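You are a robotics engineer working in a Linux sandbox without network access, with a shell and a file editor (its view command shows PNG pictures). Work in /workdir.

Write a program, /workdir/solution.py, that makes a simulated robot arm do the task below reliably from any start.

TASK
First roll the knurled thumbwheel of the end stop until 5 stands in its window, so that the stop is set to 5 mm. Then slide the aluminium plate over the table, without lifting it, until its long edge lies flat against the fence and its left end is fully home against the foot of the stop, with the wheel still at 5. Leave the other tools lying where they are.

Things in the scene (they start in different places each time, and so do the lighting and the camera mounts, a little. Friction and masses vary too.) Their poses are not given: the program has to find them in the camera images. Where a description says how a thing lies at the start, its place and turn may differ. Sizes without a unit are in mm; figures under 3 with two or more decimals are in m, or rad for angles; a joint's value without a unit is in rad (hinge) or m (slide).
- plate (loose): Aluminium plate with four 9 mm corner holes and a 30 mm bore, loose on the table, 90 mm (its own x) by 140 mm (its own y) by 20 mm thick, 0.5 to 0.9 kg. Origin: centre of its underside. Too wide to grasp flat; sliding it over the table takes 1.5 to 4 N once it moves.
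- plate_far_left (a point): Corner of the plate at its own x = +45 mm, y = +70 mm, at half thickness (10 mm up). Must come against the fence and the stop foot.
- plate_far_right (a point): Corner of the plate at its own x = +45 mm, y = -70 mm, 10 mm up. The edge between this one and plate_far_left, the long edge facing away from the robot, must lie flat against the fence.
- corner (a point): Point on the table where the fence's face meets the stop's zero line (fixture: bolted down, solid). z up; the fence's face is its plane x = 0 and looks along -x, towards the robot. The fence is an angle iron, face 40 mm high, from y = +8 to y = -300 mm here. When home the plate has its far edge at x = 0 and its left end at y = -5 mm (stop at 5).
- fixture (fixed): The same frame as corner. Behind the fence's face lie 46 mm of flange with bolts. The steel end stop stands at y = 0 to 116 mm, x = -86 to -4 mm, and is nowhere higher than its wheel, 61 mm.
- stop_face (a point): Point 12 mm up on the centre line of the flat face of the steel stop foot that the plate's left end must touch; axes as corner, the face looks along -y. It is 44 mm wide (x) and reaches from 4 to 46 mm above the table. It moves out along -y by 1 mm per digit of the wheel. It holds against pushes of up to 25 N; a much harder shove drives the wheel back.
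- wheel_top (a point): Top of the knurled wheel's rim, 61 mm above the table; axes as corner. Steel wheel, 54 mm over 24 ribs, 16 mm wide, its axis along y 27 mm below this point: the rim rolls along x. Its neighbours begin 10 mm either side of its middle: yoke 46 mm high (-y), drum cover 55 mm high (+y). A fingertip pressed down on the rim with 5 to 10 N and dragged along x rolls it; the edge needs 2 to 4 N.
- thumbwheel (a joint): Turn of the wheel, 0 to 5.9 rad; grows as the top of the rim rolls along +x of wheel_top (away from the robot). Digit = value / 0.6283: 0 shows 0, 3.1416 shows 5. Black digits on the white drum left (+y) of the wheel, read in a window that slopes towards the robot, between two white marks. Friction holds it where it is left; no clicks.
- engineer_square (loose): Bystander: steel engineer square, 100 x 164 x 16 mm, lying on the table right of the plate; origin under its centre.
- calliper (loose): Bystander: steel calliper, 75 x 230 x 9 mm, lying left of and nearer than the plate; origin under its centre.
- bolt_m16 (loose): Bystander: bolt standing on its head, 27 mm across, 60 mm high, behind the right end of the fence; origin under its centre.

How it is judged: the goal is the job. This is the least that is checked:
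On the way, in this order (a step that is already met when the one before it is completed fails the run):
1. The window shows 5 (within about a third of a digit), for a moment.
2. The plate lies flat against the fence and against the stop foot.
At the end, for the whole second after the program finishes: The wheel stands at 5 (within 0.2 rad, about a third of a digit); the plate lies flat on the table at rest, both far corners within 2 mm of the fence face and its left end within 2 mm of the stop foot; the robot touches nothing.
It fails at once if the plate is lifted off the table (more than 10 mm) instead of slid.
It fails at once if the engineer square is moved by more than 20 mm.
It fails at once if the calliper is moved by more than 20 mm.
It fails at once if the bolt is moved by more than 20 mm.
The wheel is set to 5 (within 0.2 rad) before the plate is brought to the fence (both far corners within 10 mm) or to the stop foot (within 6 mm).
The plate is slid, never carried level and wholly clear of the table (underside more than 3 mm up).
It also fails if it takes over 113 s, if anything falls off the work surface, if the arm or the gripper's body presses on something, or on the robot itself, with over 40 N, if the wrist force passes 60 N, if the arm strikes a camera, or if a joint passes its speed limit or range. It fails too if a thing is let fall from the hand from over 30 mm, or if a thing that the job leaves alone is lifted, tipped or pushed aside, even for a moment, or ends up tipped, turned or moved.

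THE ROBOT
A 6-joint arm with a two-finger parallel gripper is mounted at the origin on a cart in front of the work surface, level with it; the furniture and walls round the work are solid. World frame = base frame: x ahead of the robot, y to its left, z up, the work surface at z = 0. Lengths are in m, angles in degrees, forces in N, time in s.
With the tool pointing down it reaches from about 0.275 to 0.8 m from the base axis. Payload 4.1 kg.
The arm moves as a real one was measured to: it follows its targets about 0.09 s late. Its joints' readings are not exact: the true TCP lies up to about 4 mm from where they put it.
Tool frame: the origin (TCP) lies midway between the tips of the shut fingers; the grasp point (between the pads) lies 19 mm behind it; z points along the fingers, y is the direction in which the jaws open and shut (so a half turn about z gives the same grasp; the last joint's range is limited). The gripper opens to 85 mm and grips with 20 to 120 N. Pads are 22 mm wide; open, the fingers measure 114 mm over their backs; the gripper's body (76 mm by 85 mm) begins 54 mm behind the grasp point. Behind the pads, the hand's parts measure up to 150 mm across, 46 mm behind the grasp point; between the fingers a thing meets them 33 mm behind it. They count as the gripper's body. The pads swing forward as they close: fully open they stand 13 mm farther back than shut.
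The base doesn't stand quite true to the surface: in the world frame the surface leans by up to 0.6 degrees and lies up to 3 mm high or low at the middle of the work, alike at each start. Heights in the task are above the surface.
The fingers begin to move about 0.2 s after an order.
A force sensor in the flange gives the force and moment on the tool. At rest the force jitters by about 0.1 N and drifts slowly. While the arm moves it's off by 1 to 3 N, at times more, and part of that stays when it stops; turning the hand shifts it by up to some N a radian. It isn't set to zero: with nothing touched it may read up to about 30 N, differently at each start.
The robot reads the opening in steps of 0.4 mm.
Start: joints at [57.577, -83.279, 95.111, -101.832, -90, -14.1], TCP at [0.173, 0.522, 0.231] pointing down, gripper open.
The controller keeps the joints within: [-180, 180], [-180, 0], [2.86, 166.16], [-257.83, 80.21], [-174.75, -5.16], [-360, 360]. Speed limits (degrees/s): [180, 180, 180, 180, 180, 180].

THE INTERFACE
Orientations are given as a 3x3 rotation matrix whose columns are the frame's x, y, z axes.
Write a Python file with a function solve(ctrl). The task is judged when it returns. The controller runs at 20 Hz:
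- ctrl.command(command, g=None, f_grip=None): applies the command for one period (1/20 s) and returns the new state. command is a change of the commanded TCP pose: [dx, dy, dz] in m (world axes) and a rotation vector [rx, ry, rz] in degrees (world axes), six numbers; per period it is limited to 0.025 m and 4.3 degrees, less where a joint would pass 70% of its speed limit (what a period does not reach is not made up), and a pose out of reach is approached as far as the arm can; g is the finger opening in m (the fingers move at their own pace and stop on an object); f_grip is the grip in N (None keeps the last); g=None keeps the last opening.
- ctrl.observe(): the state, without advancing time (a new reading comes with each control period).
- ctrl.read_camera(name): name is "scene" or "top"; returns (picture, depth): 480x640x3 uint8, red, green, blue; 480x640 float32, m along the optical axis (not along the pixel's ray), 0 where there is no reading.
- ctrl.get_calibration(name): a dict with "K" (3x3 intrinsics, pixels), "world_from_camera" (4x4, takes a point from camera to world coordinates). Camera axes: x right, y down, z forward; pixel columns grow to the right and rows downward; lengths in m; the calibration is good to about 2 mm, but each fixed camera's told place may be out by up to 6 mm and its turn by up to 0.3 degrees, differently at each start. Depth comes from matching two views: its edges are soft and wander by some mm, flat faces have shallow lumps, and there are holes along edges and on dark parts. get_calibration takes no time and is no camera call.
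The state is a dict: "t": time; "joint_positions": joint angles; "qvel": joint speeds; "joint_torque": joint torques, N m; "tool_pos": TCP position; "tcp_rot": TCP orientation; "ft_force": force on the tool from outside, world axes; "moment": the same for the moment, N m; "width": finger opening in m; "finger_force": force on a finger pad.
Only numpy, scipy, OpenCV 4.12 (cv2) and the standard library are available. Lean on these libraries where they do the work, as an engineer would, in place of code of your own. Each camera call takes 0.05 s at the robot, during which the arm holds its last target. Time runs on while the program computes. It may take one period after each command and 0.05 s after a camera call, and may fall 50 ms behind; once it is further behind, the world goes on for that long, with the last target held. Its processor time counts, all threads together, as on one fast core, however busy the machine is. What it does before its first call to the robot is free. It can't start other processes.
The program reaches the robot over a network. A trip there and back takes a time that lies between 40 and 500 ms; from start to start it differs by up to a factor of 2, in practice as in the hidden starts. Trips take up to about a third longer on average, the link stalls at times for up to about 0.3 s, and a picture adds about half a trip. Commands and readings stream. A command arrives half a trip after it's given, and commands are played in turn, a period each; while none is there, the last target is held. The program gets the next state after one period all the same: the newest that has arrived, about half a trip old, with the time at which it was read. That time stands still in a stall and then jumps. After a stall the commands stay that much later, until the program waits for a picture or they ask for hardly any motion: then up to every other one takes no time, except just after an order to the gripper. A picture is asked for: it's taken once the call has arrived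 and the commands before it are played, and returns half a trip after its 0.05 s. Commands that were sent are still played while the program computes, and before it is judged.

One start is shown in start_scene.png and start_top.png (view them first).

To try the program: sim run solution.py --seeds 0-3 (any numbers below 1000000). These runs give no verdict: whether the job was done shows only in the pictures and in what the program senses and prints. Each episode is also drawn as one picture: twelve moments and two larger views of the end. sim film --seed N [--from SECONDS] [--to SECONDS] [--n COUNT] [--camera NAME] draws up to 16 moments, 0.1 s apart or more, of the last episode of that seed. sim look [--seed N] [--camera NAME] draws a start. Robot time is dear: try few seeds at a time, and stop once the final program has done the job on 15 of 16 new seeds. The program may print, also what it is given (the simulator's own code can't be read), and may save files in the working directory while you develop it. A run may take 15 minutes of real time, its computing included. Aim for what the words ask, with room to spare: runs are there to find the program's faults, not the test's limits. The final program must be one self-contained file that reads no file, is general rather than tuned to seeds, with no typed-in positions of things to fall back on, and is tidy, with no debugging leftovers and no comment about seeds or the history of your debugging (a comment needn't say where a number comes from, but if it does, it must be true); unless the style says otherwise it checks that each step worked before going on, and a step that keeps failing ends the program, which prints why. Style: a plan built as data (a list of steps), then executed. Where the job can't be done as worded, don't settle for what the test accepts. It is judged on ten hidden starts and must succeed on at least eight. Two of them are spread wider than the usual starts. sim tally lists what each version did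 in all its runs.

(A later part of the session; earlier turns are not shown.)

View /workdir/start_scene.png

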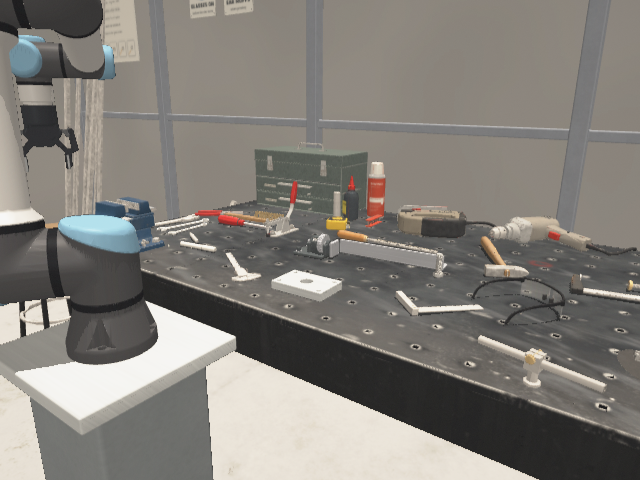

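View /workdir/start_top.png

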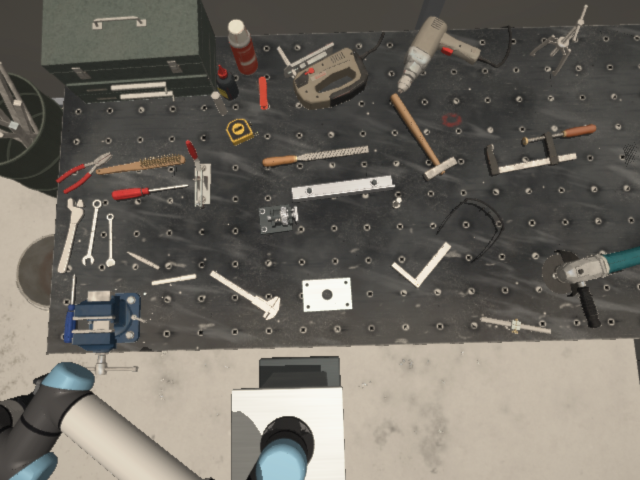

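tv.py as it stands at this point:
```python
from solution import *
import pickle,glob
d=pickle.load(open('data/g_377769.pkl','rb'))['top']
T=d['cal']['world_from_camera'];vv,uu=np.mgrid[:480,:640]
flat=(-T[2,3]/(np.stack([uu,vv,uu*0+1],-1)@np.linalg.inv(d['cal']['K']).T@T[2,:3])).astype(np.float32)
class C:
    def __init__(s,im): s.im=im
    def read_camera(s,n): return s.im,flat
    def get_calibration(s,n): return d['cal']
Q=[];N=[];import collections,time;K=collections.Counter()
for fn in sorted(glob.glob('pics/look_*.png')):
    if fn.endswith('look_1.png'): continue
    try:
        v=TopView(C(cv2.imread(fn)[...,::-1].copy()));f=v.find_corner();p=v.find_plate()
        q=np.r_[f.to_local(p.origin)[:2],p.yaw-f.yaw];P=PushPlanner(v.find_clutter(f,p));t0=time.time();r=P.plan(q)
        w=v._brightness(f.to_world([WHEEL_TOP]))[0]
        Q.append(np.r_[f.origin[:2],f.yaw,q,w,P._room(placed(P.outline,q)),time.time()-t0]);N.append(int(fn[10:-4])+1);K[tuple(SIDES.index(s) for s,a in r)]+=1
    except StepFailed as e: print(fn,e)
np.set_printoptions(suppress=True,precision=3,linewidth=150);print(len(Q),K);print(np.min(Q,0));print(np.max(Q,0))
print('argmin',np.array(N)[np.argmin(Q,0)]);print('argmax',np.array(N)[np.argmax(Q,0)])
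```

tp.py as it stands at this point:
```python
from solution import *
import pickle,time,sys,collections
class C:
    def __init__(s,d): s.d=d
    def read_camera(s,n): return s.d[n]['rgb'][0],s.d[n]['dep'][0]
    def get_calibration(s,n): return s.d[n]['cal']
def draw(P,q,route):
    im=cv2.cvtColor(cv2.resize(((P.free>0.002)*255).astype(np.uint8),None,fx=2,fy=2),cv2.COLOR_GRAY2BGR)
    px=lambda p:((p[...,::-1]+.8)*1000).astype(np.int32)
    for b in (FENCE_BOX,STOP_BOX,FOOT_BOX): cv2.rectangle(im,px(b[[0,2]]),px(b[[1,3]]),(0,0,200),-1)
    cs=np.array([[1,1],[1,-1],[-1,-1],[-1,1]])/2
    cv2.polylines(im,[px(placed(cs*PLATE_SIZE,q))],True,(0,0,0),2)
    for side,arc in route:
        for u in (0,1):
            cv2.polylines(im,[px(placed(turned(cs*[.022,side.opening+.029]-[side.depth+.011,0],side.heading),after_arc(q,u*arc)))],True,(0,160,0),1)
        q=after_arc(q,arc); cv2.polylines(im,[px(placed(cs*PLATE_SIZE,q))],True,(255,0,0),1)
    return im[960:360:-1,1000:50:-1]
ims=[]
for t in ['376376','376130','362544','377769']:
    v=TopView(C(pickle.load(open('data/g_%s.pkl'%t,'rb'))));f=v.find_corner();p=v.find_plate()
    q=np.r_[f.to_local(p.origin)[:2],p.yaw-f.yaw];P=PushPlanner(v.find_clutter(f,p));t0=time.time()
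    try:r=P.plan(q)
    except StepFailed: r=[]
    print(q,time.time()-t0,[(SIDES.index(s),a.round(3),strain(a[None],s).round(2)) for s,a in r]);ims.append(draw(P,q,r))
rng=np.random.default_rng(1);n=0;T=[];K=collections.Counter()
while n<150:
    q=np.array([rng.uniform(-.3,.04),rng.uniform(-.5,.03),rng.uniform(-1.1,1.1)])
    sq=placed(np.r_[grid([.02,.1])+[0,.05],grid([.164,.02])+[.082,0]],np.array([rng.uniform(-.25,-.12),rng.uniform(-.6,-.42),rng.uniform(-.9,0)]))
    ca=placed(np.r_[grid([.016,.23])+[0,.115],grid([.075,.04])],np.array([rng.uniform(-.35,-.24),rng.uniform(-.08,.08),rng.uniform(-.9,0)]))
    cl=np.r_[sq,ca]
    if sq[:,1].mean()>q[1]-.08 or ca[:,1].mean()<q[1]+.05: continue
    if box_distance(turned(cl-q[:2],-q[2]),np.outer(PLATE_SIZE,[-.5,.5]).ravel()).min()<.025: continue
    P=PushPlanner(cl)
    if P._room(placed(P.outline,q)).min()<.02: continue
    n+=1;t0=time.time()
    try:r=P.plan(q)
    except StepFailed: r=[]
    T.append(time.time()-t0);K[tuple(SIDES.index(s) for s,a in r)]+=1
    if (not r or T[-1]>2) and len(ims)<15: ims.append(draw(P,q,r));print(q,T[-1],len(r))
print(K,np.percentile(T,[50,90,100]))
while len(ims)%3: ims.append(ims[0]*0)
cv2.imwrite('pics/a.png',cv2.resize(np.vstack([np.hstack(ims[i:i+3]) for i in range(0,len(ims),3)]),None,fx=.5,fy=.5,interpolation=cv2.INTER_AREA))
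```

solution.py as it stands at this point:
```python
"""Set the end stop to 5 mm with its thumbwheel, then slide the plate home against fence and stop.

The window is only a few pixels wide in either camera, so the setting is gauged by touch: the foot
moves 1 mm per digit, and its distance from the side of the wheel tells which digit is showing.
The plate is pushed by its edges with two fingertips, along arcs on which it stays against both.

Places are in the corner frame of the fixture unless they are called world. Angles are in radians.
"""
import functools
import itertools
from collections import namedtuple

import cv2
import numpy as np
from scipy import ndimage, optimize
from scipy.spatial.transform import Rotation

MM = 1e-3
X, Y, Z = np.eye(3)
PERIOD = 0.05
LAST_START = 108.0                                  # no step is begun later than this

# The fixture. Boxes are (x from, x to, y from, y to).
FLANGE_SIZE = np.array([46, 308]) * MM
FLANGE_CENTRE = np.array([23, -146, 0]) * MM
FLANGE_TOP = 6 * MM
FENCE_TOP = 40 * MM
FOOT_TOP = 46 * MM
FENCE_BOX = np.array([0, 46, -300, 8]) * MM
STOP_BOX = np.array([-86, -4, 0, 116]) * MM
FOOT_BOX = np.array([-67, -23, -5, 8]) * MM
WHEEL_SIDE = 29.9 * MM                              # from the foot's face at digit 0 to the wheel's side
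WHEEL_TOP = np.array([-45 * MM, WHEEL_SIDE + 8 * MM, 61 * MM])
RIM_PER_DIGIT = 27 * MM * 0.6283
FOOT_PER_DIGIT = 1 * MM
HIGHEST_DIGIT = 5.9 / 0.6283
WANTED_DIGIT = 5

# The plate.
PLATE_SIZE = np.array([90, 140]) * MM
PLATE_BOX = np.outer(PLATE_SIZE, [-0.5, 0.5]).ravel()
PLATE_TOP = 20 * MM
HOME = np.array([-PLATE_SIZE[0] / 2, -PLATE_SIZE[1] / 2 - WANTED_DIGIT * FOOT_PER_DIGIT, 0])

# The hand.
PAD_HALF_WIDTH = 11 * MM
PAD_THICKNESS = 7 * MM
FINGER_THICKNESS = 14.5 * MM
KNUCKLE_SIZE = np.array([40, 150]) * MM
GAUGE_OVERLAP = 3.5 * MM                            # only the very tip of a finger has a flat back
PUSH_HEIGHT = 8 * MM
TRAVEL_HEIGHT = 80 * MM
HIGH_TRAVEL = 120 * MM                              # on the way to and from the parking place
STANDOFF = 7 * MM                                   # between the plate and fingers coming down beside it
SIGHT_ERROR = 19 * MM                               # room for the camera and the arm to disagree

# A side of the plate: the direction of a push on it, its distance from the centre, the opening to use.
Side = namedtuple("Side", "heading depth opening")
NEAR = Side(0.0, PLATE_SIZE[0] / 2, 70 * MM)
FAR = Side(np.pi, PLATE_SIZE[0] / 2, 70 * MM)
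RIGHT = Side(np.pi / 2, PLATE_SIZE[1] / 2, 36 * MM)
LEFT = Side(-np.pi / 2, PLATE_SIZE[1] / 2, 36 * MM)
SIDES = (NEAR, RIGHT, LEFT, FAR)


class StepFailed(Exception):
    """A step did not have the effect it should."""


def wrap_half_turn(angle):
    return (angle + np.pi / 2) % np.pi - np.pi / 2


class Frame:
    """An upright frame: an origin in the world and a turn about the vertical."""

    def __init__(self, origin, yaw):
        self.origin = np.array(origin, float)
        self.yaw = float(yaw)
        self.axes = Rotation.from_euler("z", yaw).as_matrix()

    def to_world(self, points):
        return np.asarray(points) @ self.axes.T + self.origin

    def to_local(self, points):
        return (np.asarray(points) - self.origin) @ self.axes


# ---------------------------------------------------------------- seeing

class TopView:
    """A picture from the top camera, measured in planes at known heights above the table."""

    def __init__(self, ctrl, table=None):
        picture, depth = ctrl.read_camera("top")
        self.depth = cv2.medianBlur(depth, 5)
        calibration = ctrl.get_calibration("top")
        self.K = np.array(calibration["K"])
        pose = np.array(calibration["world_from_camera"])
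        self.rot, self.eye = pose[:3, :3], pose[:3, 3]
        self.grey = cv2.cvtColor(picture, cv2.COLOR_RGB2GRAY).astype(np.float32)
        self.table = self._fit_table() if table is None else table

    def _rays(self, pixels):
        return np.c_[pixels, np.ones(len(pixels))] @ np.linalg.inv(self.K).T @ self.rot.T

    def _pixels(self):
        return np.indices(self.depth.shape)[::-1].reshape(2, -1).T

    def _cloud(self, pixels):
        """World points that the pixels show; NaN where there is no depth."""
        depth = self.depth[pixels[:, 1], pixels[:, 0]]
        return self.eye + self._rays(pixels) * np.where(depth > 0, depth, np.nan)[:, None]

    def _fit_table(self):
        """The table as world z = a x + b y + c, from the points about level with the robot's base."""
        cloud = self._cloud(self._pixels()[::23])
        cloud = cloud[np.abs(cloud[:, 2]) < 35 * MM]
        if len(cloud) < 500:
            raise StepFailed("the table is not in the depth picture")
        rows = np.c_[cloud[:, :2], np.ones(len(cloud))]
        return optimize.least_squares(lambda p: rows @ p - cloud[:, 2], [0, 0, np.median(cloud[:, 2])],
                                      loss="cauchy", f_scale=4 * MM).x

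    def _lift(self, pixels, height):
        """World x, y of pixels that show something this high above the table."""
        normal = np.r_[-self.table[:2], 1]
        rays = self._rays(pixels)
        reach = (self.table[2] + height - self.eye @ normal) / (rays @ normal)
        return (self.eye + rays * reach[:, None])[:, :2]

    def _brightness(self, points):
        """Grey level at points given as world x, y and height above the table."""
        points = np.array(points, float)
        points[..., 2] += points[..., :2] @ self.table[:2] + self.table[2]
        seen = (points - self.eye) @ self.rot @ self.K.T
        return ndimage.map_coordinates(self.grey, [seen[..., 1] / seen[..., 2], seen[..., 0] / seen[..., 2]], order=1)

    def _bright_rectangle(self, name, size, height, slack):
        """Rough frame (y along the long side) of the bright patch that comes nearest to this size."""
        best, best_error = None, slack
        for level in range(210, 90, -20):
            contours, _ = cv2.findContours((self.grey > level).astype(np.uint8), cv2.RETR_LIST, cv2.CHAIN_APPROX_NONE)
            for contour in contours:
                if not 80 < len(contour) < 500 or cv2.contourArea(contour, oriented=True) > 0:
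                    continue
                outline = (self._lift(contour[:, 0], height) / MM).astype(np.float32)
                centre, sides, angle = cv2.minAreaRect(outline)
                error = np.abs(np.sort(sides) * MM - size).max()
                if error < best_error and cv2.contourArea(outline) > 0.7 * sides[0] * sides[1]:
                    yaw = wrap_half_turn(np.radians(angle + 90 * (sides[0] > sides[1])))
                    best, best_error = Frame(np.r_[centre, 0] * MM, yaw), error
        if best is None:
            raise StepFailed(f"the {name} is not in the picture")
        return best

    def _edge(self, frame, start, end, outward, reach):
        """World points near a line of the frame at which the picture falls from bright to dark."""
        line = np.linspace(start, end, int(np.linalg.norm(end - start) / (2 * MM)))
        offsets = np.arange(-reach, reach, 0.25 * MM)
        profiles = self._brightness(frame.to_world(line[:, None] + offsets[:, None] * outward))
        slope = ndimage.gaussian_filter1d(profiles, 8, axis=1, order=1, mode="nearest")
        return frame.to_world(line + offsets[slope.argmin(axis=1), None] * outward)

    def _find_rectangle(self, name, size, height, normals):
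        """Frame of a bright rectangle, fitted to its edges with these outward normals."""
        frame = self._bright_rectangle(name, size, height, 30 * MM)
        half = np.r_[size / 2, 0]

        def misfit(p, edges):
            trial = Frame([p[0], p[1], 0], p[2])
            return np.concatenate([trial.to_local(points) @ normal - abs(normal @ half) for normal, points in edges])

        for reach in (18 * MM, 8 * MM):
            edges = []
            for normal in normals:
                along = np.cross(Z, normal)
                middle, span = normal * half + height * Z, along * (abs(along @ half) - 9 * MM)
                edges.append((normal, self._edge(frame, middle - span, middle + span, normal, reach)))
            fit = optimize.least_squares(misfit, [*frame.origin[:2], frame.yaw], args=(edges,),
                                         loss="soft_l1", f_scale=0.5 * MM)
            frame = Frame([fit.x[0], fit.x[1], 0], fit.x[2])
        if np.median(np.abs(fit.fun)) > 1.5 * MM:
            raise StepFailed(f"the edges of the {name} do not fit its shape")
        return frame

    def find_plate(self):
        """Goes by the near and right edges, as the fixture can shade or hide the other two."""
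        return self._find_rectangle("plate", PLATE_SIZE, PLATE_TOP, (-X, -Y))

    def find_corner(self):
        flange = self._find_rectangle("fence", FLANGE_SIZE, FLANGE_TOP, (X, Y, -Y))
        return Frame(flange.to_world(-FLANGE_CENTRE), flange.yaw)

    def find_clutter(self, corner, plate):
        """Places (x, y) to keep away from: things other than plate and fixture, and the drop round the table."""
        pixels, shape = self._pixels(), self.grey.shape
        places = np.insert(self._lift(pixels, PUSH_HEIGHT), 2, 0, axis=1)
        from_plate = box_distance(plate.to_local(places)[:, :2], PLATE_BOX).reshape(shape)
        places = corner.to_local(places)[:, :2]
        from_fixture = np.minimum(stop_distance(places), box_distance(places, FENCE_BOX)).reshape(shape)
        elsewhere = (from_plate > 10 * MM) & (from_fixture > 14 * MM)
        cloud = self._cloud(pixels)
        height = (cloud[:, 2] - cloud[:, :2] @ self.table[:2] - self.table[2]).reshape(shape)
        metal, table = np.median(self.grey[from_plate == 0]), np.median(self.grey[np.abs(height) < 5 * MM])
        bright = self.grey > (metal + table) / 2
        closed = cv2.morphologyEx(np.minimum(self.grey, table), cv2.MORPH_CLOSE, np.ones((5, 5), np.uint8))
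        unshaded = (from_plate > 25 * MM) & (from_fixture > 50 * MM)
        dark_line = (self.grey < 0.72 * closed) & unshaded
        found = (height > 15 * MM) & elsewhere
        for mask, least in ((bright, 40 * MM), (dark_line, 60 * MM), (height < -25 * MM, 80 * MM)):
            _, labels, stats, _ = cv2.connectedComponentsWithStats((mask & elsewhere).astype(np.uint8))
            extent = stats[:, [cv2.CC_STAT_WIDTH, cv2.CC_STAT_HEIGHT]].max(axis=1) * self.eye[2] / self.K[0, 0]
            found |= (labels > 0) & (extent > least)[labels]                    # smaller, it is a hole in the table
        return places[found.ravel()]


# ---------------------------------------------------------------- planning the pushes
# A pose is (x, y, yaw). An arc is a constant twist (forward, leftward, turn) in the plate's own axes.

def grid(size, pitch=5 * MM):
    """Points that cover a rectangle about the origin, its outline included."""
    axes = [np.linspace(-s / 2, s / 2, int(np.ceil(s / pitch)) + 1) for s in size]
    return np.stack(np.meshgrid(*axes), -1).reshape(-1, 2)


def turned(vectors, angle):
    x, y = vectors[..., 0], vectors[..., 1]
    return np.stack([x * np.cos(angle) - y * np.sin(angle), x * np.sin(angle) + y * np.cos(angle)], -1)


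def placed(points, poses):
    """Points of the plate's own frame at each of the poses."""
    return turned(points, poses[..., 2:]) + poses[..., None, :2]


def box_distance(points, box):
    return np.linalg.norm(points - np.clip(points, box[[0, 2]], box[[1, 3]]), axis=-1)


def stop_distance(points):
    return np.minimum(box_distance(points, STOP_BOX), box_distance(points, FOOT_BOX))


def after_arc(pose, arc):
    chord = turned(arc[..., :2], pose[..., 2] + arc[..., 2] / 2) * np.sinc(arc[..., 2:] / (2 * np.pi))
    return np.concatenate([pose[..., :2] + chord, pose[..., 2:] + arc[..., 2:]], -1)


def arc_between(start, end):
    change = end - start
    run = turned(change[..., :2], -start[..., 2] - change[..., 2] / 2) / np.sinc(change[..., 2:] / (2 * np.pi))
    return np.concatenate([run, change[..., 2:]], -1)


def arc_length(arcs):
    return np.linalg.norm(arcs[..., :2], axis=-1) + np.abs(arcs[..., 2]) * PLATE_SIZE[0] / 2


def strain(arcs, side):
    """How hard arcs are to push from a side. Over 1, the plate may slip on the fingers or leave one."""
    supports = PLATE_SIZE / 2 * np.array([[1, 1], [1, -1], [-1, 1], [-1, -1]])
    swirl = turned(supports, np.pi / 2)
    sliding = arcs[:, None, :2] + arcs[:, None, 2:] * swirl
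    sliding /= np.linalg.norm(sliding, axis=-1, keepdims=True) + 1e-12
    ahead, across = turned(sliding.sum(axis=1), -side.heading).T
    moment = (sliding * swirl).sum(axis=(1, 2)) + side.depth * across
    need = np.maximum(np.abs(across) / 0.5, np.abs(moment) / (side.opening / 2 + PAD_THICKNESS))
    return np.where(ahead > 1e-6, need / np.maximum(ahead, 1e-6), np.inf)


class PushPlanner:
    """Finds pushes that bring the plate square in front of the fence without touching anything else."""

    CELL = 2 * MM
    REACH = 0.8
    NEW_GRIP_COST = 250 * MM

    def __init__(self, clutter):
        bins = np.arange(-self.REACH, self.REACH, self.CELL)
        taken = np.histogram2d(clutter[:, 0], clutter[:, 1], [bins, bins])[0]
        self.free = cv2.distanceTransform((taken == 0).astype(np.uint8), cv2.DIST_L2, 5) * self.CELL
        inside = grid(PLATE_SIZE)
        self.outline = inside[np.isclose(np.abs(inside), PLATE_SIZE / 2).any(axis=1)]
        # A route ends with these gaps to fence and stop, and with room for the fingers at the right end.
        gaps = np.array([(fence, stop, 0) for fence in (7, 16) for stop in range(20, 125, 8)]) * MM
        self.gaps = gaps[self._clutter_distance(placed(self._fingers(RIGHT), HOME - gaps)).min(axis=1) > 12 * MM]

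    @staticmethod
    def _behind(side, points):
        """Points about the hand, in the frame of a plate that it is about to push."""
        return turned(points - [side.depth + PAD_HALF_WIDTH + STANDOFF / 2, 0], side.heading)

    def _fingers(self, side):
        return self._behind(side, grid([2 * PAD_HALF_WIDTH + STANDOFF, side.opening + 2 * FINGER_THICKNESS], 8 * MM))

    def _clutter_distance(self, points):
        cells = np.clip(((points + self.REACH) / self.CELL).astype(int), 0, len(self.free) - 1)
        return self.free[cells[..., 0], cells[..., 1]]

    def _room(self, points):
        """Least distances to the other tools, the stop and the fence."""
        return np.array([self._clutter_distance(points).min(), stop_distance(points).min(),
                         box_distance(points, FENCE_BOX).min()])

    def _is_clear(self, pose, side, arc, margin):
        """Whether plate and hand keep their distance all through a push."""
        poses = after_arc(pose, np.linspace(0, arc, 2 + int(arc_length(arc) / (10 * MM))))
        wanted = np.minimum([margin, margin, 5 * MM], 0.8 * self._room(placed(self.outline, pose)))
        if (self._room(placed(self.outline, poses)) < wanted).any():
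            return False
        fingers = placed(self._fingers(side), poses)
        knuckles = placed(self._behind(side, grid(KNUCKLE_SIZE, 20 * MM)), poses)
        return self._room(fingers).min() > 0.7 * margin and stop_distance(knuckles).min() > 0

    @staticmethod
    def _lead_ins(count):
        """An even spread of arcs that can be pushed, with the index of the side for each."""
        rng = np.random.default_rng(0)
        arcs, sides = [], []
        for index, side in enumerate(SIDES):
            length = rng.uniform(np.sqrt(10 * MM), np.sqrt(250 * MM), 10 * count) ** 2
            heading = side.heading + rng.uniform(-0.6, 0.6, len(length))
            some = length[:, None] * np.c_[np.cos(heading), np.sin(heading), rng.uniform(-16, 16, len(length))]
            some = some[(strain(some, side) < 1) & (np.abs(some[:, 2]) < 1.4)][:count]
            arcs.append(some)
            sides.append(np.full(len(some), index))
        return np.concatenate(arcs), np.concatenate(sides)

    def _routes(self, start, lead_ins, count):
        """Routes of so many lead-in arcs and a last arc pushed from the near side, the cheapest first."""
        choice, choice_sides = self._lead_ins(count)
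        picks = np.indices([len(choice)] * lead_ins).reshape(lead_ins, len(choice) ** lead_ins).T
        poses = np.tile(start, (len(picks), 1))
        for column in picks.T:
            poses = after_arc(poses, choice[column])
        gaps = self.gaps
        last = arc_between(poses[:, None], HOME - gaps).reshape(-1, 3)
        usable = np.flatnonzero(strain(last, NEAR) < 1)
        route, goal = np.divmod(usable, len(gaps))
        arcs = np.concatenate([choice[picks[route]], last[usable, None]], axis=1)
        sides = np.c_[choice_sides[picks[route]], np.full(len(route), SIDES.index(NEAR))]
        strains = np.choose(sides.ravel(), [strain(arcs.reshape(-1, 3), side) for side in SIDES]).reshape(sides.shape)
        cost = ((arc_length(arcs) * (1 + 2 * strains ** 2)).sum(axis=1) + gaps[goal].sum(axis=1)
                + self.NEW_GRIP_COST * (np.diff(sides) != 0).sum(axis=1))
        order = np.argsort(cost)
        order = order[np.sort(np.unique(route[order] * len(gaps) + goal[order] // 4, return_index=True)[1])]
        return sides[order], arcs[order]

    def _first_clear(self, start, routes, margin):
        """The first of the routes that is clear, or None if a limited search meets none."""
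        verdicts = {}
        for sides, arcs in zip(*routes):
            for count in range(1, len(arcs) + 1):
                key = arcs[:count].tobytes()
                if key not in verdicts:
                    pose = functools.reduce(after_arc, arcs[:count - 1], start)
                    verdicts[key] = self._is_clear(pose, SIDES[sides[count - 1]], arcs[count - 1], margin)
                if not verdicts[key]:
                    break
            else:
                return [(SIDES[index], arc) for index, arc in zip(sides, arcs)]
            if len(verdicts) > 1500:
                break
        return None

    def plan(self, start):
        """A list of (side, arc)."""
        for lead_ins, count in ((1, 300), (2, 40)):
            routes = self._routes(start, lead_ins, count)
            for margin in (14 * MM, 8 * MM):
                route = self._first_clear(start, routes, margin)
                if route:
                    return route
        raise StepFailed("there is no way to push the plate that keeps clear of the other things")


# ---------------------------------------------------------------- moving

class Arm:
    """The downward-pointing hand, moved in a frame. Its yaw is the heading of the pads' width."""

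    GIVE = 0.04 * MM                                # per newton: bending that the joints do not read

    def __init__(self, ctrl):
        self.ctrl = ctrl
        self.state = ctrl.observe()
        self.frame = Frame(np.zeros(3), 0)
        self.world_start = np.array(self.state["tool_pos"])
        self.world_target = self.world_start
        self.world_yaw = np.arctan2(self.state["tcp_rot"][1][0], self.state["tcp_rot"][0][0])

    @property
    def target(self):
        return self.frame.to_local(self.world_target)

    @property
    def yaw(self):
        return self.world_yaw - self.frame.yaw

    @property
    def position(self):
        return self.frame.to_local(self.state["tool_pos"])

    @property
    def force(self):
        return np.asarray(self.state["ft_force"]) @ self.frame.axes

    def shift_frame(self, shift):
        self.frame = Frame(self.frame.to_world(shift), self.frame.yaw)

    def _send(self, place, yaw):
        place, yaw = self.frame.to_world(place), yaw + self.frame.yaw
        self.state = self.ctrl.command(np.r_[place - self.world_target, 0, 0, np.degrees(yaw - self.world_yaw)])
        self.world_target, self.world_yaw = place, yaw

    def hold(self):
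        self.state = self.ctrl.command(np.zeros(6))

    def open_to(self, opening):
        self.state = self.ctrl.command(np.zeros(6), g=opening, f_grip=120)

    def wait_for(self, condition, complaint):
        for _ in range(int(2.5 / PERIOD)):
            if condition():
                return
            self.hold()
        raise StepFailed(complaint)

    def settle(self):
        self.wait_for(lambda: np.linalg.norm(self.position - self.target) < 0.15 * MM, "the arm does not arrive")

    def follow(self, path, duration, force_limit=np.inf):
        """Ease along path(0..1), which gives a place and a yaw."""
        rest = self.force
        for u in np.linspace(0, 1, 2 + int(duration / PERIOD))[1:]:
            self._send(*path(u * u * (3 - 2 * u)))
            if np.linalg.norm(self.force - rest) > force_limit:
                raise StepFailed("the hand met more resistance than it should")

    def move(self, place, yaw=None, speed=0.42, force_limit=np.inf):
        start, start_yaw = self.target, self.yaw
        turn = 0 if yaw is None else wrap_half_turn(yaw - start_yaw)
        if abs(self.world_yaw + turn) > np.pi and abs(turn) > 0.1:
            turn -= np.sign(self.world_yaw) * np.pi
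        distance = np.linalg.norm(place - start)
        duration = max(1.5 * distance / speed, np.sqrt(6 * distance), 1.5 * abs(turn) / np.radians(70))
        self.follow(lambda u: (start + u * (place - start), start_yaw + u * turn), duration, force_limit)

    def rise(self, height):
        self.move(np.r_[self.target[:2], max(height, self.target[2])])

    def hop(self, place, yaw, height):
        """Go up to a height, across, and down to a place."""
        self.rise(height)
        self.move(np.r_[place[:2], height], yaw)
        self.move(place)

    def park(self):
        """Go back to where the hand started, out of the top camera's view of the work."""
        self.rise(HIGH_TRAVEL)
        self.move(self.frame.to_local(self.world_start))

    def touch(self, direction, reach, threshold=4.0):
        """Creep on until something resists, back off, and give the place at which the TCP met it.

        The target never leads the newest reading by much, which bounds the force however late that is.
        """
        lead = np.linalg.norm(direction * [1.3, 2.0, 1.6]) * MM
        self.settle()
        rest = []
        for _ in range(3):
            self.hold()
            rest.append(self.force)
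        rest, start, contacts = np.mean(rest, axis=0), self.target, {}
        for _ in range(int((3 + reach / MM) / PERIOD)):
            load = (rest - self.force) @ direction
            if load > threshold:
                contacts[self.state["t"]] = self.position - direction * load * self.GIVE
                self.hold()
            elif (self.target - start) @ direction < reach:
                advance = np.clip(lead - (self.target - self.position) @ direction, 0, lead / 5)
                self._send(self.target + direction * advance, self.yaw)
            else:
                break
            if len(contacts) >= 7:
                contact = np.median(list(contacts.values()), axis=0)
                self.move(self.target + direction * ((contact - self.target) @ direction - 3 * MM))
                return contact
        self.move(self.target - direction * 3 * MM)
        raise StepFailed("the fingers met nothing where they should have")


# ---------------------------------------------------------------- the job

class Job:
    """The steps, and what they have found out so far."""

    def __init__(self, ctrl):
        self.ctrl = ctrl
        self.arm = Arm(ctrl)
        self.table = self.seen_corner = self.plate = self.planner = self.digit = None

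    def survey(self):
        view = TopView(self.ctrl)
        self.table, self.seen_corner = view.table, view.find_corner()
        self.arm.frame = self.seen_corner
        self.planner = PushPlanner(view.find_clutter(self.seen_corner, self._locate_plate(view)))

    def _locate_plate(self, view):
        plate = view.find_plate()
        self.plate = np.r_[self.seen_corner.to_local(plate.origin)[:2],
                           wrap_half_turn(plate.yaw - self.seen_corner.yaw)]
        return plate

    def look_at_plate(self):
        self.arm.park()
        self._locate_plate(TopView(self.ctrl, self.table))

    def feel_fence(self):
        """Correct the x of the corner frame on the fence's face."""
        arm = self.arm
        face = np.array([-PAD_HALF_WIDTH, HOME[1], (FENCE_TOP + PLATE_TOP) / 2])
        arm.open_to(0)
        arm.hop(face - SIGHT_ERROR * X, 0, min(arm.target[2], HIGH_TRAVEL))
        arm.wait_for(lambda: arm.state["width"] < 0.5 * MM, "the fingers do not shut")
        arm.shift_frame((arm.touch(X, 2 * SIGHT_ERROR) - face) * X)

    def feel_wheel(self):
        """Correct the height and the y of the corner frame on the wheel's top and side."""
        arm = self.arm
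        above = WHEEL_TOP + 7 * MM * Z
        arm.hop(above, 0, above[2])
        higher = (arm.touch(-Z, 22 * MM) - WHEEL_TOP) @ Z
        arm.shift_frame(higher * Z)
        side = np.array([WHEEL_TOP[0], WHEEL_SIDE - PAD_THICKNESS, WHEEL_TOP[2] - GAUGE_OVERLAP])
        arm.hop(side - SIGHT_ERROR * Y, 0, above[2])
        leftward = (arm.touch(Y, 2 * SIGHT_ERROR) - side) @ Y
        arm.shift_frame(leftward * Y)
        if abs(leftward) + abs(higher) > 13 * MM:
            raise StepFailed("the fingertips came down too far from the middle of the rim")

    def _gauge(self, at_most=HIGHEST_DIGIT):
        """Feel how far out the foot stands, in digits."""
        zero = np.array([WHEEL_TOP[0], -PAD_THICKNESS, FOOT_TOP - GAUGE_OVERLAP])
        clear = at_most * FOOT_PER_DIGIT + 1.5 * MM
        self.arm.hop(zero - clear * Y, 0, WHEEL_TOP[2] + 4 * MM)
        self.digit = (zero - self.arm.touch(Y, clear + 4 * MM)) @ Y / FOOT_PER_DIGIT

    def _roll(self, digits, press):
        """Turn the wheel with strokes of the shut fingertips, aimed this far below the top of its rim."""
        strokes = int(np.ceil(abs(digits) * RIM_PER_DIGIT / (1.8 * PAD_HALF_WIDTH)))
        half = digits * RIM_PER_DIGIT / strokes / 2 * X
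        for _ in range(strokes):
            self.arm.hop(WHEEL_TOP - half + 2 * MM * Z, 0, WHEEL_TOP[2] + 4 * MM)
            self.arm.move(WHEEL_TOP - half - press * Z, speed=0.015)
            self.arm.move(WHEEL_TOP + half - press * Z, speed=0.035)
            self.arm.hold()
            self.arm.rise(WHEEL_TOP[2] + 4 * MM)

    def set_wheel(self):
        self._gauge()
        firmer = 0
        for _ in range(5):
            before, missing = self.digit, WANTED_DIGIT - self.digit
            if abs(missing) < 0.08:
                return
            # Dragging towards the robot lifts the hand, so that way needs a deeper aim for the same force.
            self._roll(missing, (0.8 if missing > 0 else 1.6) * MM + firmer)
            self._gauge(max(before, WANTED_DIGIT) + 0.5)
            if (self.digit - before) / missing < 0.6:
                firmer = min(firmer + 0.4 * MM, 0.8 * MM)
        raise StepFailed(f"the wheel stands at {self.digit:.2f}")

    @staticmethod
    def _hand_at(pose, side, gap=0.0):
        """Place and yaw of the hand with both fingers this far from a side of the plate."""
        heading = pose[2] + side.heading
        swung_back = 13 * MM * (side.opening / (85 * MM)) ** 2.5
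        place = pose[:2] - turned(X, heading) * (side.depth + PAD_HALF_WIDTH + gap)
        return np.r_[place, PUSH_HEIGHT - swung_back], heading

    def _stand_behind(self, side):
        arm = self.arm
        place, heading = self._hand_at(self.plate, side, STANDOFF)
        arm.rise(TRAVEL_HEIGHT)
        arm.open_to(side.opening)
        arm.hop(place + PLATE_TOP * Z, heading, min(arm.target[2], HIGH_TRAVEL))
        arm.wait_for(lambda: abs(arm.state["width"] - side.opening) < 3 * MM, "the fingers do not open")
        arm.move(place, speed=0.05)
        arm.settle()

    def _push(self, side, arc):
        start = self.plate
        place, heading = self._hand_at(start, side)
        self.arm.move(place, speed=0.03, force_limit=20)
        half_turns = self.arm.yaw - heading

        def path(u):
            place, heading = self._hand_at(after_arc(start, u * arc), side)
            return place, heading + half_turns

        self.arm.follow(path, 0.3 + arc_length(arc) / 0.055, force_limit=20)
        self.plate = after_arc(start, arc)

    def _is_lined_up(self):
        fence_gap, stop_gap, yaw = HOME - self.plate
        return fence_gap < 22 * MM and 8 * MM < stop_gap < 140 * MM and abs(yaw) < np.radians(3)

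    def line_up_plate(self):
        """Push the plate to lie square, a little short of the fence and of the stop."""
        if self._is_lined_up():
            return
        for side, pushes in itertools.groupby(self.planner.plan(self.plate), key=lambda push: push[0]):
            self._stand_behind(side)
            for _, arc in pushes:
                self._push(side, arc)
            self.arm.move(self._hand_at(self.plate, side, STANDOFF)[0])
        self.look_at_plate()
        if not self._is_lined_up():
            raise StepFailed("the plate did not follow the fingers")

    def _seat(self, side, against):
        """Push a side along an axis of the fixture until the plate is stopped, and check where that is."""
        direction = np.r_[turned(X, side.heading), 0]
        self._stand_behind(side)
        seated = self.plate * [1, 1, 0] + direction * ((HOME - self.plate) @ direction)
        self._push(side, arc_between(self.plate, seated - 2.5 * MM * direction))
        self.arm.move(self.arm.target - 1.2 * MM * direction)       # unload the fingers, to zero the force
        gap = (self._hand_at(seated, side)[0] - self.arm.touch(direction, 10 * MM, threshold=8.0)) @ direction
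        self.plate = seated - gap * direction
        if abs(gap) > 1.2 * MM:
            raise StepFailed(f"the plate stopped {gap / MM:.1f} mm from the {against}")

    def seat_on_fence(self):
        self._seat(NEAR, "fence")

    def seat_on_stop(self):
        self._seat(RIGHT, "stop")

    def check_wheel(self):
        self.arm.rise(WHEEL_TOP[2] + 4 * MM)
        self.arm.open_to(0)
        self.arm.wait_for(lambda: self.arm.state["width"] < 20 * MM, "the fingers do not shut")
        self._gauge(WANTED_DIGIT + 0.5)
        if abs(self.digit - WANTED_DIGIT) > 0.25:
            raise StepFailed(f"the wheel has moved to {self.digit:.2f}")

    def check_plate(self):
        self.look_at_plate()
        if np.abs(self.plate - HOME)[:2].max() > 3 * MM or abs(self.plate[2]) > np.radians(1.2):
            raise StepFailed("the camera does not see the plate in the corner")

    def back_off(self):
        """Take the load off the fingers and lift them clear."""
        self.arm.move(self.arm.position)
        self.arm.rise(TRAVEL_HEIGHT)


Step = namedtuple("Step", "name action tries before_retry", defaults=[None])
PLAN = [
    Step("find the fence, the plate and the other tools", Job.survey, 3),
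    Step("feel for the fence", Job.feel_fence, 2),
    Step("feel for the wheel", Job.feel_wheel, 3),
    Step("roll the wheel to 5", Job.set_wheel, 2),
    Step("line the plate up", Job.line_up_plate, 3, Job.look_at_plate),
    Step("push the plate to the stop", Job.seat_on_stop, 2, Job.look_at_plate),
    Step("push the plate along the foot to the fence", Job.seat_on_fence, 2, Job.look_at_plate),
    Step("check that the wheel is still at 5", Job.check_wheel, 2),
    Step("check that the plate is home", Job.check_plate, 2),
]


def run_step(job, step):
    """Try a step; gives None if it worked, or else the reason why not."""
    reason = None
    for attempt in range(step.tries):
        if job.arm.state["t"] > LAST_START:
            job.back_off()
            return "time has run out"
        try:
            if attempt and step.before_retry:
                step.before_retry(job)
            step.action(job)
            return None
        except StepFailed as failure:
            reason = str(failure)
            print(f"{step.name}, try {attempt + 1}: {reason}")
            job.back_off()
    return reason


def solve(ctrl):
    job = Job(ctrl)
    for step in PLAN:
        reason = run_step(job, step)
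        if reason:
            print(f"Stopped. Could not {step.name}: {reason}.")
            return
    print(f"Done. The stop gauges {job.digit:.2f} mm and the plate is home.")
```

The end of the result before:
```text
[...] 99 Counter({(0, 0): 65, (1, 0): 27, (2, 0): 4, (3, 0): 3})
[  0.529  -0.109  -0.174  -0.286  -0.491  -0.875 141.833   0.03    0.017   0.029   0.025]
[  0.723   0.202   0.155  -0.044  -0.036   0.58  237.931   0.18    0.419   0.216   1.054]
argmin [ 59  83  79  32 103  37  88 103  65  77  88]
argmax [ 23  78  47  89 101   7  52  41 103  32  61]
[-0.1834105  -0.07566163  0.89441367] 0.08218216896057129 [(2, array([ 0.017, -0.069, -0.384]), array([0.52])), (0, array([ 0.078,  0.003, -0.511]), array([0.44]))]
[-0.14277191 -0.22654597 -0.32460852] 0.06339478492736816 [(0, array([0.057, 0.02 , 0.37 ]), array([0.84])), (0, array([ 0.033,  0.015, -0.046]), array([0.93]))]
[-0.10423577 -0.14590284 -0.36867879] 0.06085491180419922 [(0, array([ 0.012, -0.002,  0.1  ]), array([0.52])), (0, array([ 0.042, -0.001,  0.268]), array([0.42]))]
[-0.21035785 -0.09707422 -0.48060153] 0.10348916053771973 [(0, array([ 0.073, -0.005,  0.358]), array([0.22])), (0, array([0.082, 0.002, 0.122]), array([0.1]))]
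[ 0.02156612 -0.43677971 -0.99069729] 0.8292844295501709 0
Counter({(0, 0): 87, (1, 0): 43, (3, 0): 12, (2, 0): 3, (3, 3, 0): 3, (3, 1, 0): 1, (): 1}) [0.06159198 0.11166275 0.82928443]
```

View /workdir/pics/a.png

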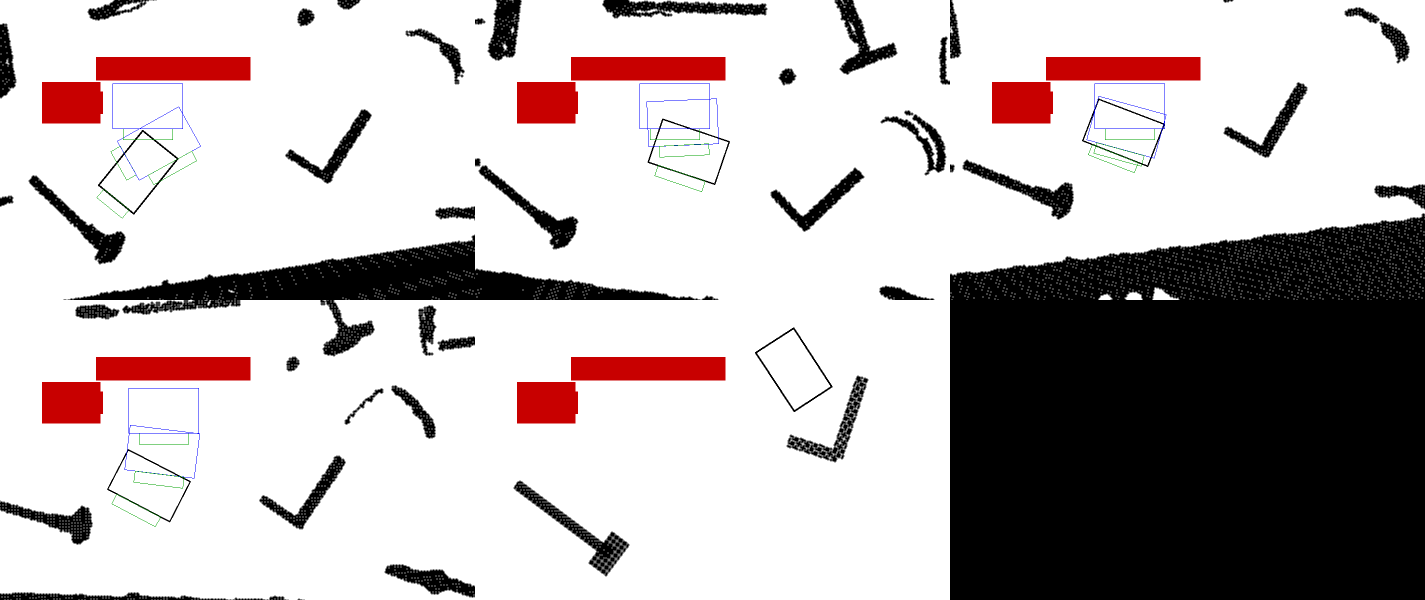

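```bash
cd /workdir; python3 - <<'E'
s=open('solution.py').read()
def R(a,b):
    global s
    assert s.count(a)==1,a
    s=s.replace(a,b)
def B(a,b,new):
    global s
    i=s.index(a);j=s.index(b,i);s=s[:i]+new+s[j:]
B("    @staticmethod\n    def _lead_ins","        raise StepFailed(\"there is no way",'''    @staticmethod
    def _sample_pushes(rng, count):
        """So many pushes that can be made from each side."""
        pushes = []
        for index, side in enumerate(SIDES):
            length = rng.uniform(np.sqrt(10 * MM), np.sqrt(280 * MM), 10 * count) ** 2
            heading = side.heading + rng.uniform(-0.6, 0.6, len(length))
            arcs = length[:, None] * np.c_[np.cos(heading), np.sin(heading), rng.uniform(-16, 16, len(length))]
            arcs = arcs[(strain(arcs, side) < 1) & (np.abs(arcs[:, 2]) < 1.4)][:count]
            pushes.append(np.insert(arcs, 3, index, axis=1))
        return np.concatenate(pushes)

    def _completed(self, start, routes):
        """The routes that one more push from the near side can finish, with that push; the cheapest first."""
        poses = functools.reduce(after_arc, routes[..., :3].swapaxes(0, 1), np.tile(start, (len(routes), 1)))
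        last = arc_between(poses[:, None], HOME - self.gaps).reshape(-1, 3)
        usable = np.flatnonzero(strain(last, NEAR) < 1)
        route, goal = np.divmod(usable, len(self.gaps))
        routes = np.concatenate([routes[route], np.insert(last[usable], 3, SIDES.index(NEAR), axis=1)[:, None]], axis=1)
        arcs, sides = routes[..., :3], routes[..., 3].astype(int)
        strains = np.choose(sides.ravel(), [strain(arcs.reshape(-1, 3), side) for side in SIDES]).reshape(sides.shape)
        cost = ((arc_length(arcs) * (1 + 2 * strains ** 2)).sum(axis=1) + self.gaps[goal].sum(axis=1)
                + self.NEW_SIDE_COST * (np.diff(sides) != 0).sum(axis=1))
        return routes[np.argsort(cost)]

    def _clear_ones(self, start, routes, margin):
        """Yields the routes that are clear, until the checks for one round are used up."""
        verdicts = {}
        for route in routes:
            for count in range(len(route)):
                key = route[:count + 1].tobytes()
                if key not in verdicts:
                    pose = functools.reduce(after_arc, route[:count, :3], start)
                    verdicts[key] = self._is_clear(pose, SIDES[int(route[count, 3])], route[count, :3], margin)
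                if not verdicts[key]:
                    break
            else:
                yield route
            if len(verdicts) > self.CHECKS:
                return

    def plan(self, start):
        """A list of (side, arc). Clear routes are lengthened push by push until one can be finished."""
        rng = np.random.default_rng(0)
        pushes = self._sample_pushes(rng, 300)
        for margin, most in ((14 * MM, 1), (9 * MM, 3)):
            routes = pushes[:, None]
            while True:
                for route in self._clear_ones(start, self._completed(start, routes), margin):
                    return [(SIDES[int(push[3])], push[:3]) for push in route]
                stems = [] if routes.shape[1] == most else list(self._clear_ones(start, routes, margin))
                if not stems:
                    break
                routes = np.concatenate([rng.choice(stems, 8000), rng.choice(pushes, 8000)[:, None]], axis=1)
''')
R("    NEW_GRIP_COST = 250 * MM\n","    NEW_SIDE_COST = 250 * MM\n    CHECKS = 1200\n")
R('''without touching anything else."""''','''without touching anything else.

    A push is an arc followed by the index of the side that is pushed; a route is an array of pushes.
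    """''')
R("def __init__(self, clutter):\n","def __init__(self, clutter, tall):\n        self.tall = KDTree(tall)\n")
R("from scipy.spatial.transform","from scipy.spatial import KDTree\nfrom scipy.spatial.transform")
R("        return self._room(fingers).min() > 0.7 * margin and stop_distance(knuckles).min() > 0","""        return (self._room(fingers).min() > 0.7 * margin and stop_distance(knuckles).min() > 0
                and not self.tall.query_ball_point(knuckles, 15 * MM, return_length=True).any())""")
R("        return places[found.ravel()]","        return places[found.ravel()], corner.to_local(cloud[((height > 25 * MM) & elsewhere).ravel()])[:, :2]")
R('''"""Places (x, y) to keep away from: things other than plate and fixture, and the drop round the table."""''','''"""Places (x, y) of the other things and of the drop round the table; and those of tall things alone."""''')
open('solution.py','w').write(s)
for f in ('tv.py','tp.py'):
    t=open(f).read().replace("PushPlanner(v.","PushPlanner(*v.").replace("PushPlanner(cl)","PushPlanner(cl,np.zeros((0,2)))")
    open(f,'w').write(t)
E
python3 tv.py;  OMP_NUM_THREADS=1 python3 tp.py | tail -3;  cat solution.py dbg.py dbg2.py > d.py; sim run d.py --seeds 58,37,65,103 | grep -v touch
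```

```text
100 Counter({(0, 0): 65, (1, 0): 27, (2, 0): 4, (3, 0): 3, (3, 1, 0): 1})
[  0.529  -0.109  -0.174  -0.286  -0.491  -0.875 141.833   0.03    0.017   0.029   0.027]
[  0.723   0.202   0.155   0.024  -0.036   0.58  237.931   0.18    0.419   0.216   1.422]
argmin [ 59  83  79  32 103  37  88 103  65  77  48]
argmax [ 23  78  47  58 101   7  52  41 103  32  58]
[-0.21035785 -0.09707422 -0.48060153] 0.09938526153564453 [(0, array([ 0.08 , -0.006,  0.392]), array([0.22])), (0, array([0.075, 0.001, 0.089]), array([0.08]))]
[ 0.02156612 -0.43677971 -0.99069729] 2.6828453540802 4
Counter({(0, 0): 88, (1, 0): 42, (3, 0): 13, (2, 0): 3, (3, 1, 0): 3, (3, 3, 3, 0): 1}) [0.05855429 0.10569415 2.68284535]
seed 58: stopped at 0.41 s: the program stopped with an error, or used up its computing time (0.41 s)
  peaks (forces smoothed over 0.04 s; joint_speed as a share of its limit): {'wrist_N': 0.02, 'joint_speed': 0.0}
  printed:
    Traceback (most recent call last):
      File "/workdir/d.py", line 733, in solve
        _s(Spy(ctrl)); f=JOB[0].arm.frame; n='data/log_%d.pkl'%(f.origin[0]*1e5); print(n); pickle.dump((LOG,f.origin,f.yaw),open(n,'wb'))
        ~~^^^^^^^^^^^
      File "/workdir/d.py", line 698, in solve
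        reason = run_step(job, step)
      File "/workdir/d.py", line 728, in run_step
        TAG[0]='s%d'%PLAN.index(step); n=len(LOG); r=_rs(job,step); F=np.array([l[4] for l in LOG[n:]])
                                                     ~~~^^^^^^^^^^
      File "/workdir/d.py", line 686, in run_step
        step.action(job)
        ~~~~~~~~~~~^^^^^
      File "/workdir/d.py", line 510, in survey
        self.planner = PushPlanner(view.find_clutter(self.seen_corner, self._locate_plate(view)))
                       ~~~~~~~~~~~^^^^^^^^^^^^^^^^^^^^^^^^^^^^^^^^^^^^^^^^^^^^^^^^^^^^^^^^^^^^^^^
    TypeError: PushPlanner.__init__() missing 1 required positional argument: 'tall'
       plate [  23.2 -432.   -13.5] expected None
seed 37: stopped at 0.39 s: the program stopped with an error, or used up its computing time (0.39 s)
  peaks (forces smoothed over 0.04 s; joint_speed as a share of its limit): {'wrist_N': 0.02, 'joint_speed': 0.0}
  printed:
    Traceback (most recent call last):
      File "/workdir/d.py", line 733, in solve
        _s(Spy(ctrl)); f=JOB[0].arm.frame; n='data/log_%d.pkl'%(f.origin[0]*1e5); print(n); pickle.dump((LOG,f.origin,f.yaw),open(n,'wb'))
        ~~^^^^^^^^^^^
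      File "/workdir/d.py", line 698, in solve
        reason = run_step(job, step)
      File "/workdir/d.py", line 728, in run_step
        TAG[0]='s%d'%PLAN.index(step); n=len(LOG); r=_rs(job,step); F=np.array([l[4] for l in LOG[n:]])
                                                     ~~~^^^^^^^^^^
      File "/workdir/d.py", line 686, in run_step
        step.action(job)
        ~~~~~~~~~~~^^^^^
      File "/workdir/d.py", line 510, in survey
        self.planner = PushPlanner(view.find_clutter(self.seen_corner, self._locate_plate(view)))
                       ~~~~~~~~~~~^^^^^^^^^^^^^^^^^^^^^^^^^^^^^^^^^^^^^^^^^^^^^^^^^^^^^^^^^^^^^^^
    TypeError: PushPlanner.__init__() missing 1 required positional argument: 'tall'
       plate [-239.1 -220.4  -50.3] expected None
seed 65: stopped at 0.40 s: the program stopped with an error, or used up its computing time (0.4 s)
  peaks (forces smoothed over 0.04 s; joint_speed as a share of its limit): {'wrist_N': 0.02, 'joint_speed': 0.0}
  printed:
    Traceback (most recent call last):
      File "/workdir/d.py", line 733, in solve
        _s(Spy(ctrl)); f=JOB[0].arm.frame; n='data/log_%d.pkl'%(f.origin[0]*1e5); print(n); pickle.dump((LOG,f.origin,f.yaw),open(n,'wb'))
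        ~~^^^^^^^^^^^
      File "/workdir/d.py", line 698, in solve
        reason = run_step(job, step)
      File "/workdir/d.py", line 728, in run_step
        TAG[0]='s%d'%PLAN.index(step); n=len(LOG); r=_rs(job,step); F=np.array([l[4] for l in LOG[n:]])
                                                     ~~~^^^^^^^^^^
      File "/workdir/d.py", line 686, in run_step
        step.action(job)
        ~~~~~~~~~~~^^^^^
      File "/workdir/d.py", line 510, in survey
        self.planner = PushPlanner(view.find_clutter(self.seen_corner, self._locate_plate(view)))
                       ~~~~~~~~~~~^^^^^^^^^^^^^^^^^^^^^^^^^^^^^^^^^^^^^^^^^^^^^^^^^^^^^^^^^^^^^^^
    TypeError: PushPlanner.__init__() missing 1 required positional argument: 'tall'
       plate [-171.1  -51.9  -26.3] expected None
seed 103: stopped at 0.37 s: the program stopped with an error, or used up its computing time (0.37 s)
  peaks (forces smoothed over 0.04 s; joint_speed as a share of its limit): {'wrist_N': 0.02, 'joint_speed': 0.0}
  printed:
    Traceback (most recent call last):
      File "/workdir/d.py", line 733, in solve
        _s(Spy(ctrl)); f=JOB[0].arm.frame; n='data/log_%d.pkl'%(f.origin[0]*1e5); print(n); pickle.dump((LOG,f.origin,f.yaw),open(n,'wb'))
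        ~~^^^^^^^^^^^
      File "/workdir/d.py", line 698, in solve
        reason = run_step(job, step)
      File "/workdir/d.py", line 728, in run_step
        TAG[0]='s%d'%PLAN.index(step); n=len(LOG); r=_rs(job,step); F=np.array([l[4] for l in LOG[n:]])
                                                     ~~~^^^^^^^^^^
      File "/workdir/d.py", line 686, in run_step
        step.action(job)
        ~~~~~~~~~~~^^^^^
      File "/workdir/d.py", line 510, in survey
        self.planner = PushPlanner(view.find_clutter(self.seen_corner, self._locate_plate(view)))
                       ~~~~~~~~~~~^^^^^^^^^^^^^^^^^^^^^^^^^^^^^^^^^^^^^^^^^^^^^^^^^^^^^^^^^^^^^^^
    TypeError: PushPlanner.__init__() missing 1 required positional argument: 'tall'
       plate [-190.8 -492.5    8.2] expected None
4 run
```

```bash
cd /workdir; sed -i 's/PushPlanner(view.find_clutter/PushPlanner(*view.find_clutter/' solution.py; cat solution.py dbg.py dbg2.py > d.py; sim run d.py --seeds 58,37,65,103 | grep -v 'touch .0. 1. 0.. .-4[45]\.[0-9 ]* *-'
```

```text
seed 58: ran (92.97 s, 0.81 s of it while the program computed)
  peaks (forces smoothed over 0.04 s; joint_speed as a share of its limit): {'wrist_N': 21.11, 'joint_speed': 0.34}
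  printed:
       plate [  23.2 -432.   -13.5] expected None
    find the fence, the plate and the other tools t=0.0
       touch [1. 0. 0.] [-13.56 -74.98  29.96] peak 21 t 10.1
    feel for the fence t=10.1
       touch [-0. -0. -1.] [-44.81  37.94  60.91] peak 16 t 14.7
       touch [0. 1. 0.] [-44.95  23.13  57.46] peak 14 t 21.1
    feel for the wheel t=21.1
       digit 1.75
       digit 4.89
       digit 5.02
    roll the wheel to 5 t=39.6
       route [(3, [-195.6, 31.8, -16.9], 0.33), (1, [-6.5, 216.2, 23.4], 0.46), (0, [31.1, -0.8, 7.0], 0.19)]
       plate [ -52.7 -127.9    0.6] expected [ -52. -127.    0.]
    line the plate up t=67.4
       touch [0. 1. 0.] [ -52.75 -156.42    6.53] peak 15 t 76.0
       seated [-52.7 -75.4   0. ]
    push the plate to the stop t=76.0
       touch [1. 0. 0.] [-101.65  -75.31   -0.24] peak 15 t 83.8
       seated [-45.6 -75.4   0. ]
    push the plate along the foot to the fence t=83.8
       digit 5.00
    check that the wheel is still at 5 t=88.4
       plate [-46.1 -75.9   0.5] expected [-45.6 -75.4   0. ]
    check that the plate is home t=91.1
    Done. The stop gauges 5.00 mm and the plate is home.
    data/log_61947.pkl
seed 37: ran (80.66 s, 0.15 s of it while the program computed)
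  peaks (forces smoothed over 0.04 s; joint_speed as a share of its limit): {'wrist_N': 20.82, 'joint_speed': 0.48}
  printed:
       plate [-239.1 -220.4  -50.3] expected None
    find the fence, the plate and the other tools t=0.0
       touch [1. 0. 0.] [-15.53 -75.01  29.94] peak 20 t 9.8
    feel for the fence t=9.8
       touch [-0. -0. -1.] [-44.85  37.88  60.44] peak 18 t 14.5
       touch [0. 1. 0.] [-44.99  18.85  57.51] peak 12 t 19.9
    feel for the wheel t=19.9
       digit 1.69
       digit 4.96
    roll the wheel to 5 t=33.8
       route [(1, [-1.6, 130.6, 5.4], 0.18), (0, [110.4, -20.8, 44.9], 0.38)]
       plate [ -51.5 -191.5    0.4] expected [ -52. -191.    0.]
    line the plate up t=52.4
       touch [0. 1. 0.] [ -51.73 -156.4     6.55] peak 13 t 63.1
       seated [-51.5 -75.4   0. ]
    push the plate to the stop t=63.1
       touch [1. 0. 0.] [-101.55  -75.36   -0.26] peak 14 t 71.2
       seated [-45.5 -75.4   0. ]
    push the plate along the foot to the fence t=71.2
       digit 4.94
    check that the wheel is still at 5 t=75.8
       plate [-44.9 -75.4   0.4] expected [-45.5 -75.4   0. ]
    check that the plate is home t=78.8
    Done. The stop gauges 4.94 mm and the plate is home.
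    data/log_60921.pkl
seed 65: ran (72.26 s, 0.17 s of it while the program computed)
  peaks (forces smoothed over 0.04 s; joint_speed as a share of its limit): {'wrist_N': 20.03, 'joint_speed': 0.36}
  printed:
       plate [-171.1  -51.9  -26.3] expected None
    find the fence, the plate and the other tools t=0.0
       touch [1. 0. 0.] [-13.47 -75.01  29.94] peak 20 t 10.8
    feel for the fence t=10.8
       touch [-0. -0. -1.] [-44.87  37.88  60.25] peak 15 t 15.5
       touch [0. 1. 0.] [-45.    19.91  57.51] peak 12 t 21.0
    feel for the wheel t=21.0
       digit 1.81
       digit 4.92
    roll the wheel to 5 t=34.7
       route [(0, [12.4, -1.4, -1.6], 0.24), (0, [115.3, -9.0, 27.9], 0.16)]
       plate [-53.2 -94.3   0.3] expected [-52. -95.   0.]
    line the plate up t=45.7
       touch [0. 1. 0.] [ -53.42 -156.38    6.52] peak 12 t 54.5
       seated [-53.2 -75.4   0. ]
    push the plate to the stop t=54.5
       touch [1. 0. 0.] [-101.44  -75.34   -0.23] peak 16 t 62.5
       seated [-45.4 -75.4   0. ]
    push the plate along the foot to the fence t=62.5
       digit 4.96
    check that the wheel is still at 5 t=67.0
       plate [-46.  -75.7   0.2] expected [-45.4 -75.4   0. ]
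    check that the plate is home t=70.4
    Done. The stop gauges 4.96 mm and the plate is home.
    data/log_68517.pkl
seed 103: ran (36.44 s, 0.2 s of it while the program computed)
  peaks (forces smoothed over 0.04 s; joint_speed as a share of its limit): {'wrist_N': 22.82, 'joint_speed': 0.26}
  printed:
       plate [-190.8 -492.5    8.2] expected None
    find the fence, the plate and the other tools t=0.0
       touch [1. 0. 0.] [-11.93 -74.99  29.94] peak 20 t 10.0
    feel for the fence t=10.0
       touch [-0. -0. -1.] [-44.87  37.95  55.04] peak 24 t 15.8
    feel for the wheel, try 1: the arm does not arrive
       touch [-0. -0. -1.] [-44.91  37.95  60.96] peak 24 t 23.4
    feel for the wheel, try 2: the arm does not arrive
       touch [-0. -0. -1.] [-44.9   37.95  61.  ] peak 24 t 30.9
    feel for the wheel, try 3: the arm does not arrive
    feel for the wheel t=34.9
    Stopped. Could not feel for the wheel: the arm does not arrive.
    data/log_64740.pkl
seed 37 drawn, picture: /workdir/pics/film_26_37.png
seed 58 drawn, picture: /workdir/pics/film_26_58.png
seed 65 drawn, picture: /workdir/pics/film_26_65.png
seed 103 drawn, picture: /workdir/pics/film_26_103.png
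4 run
```

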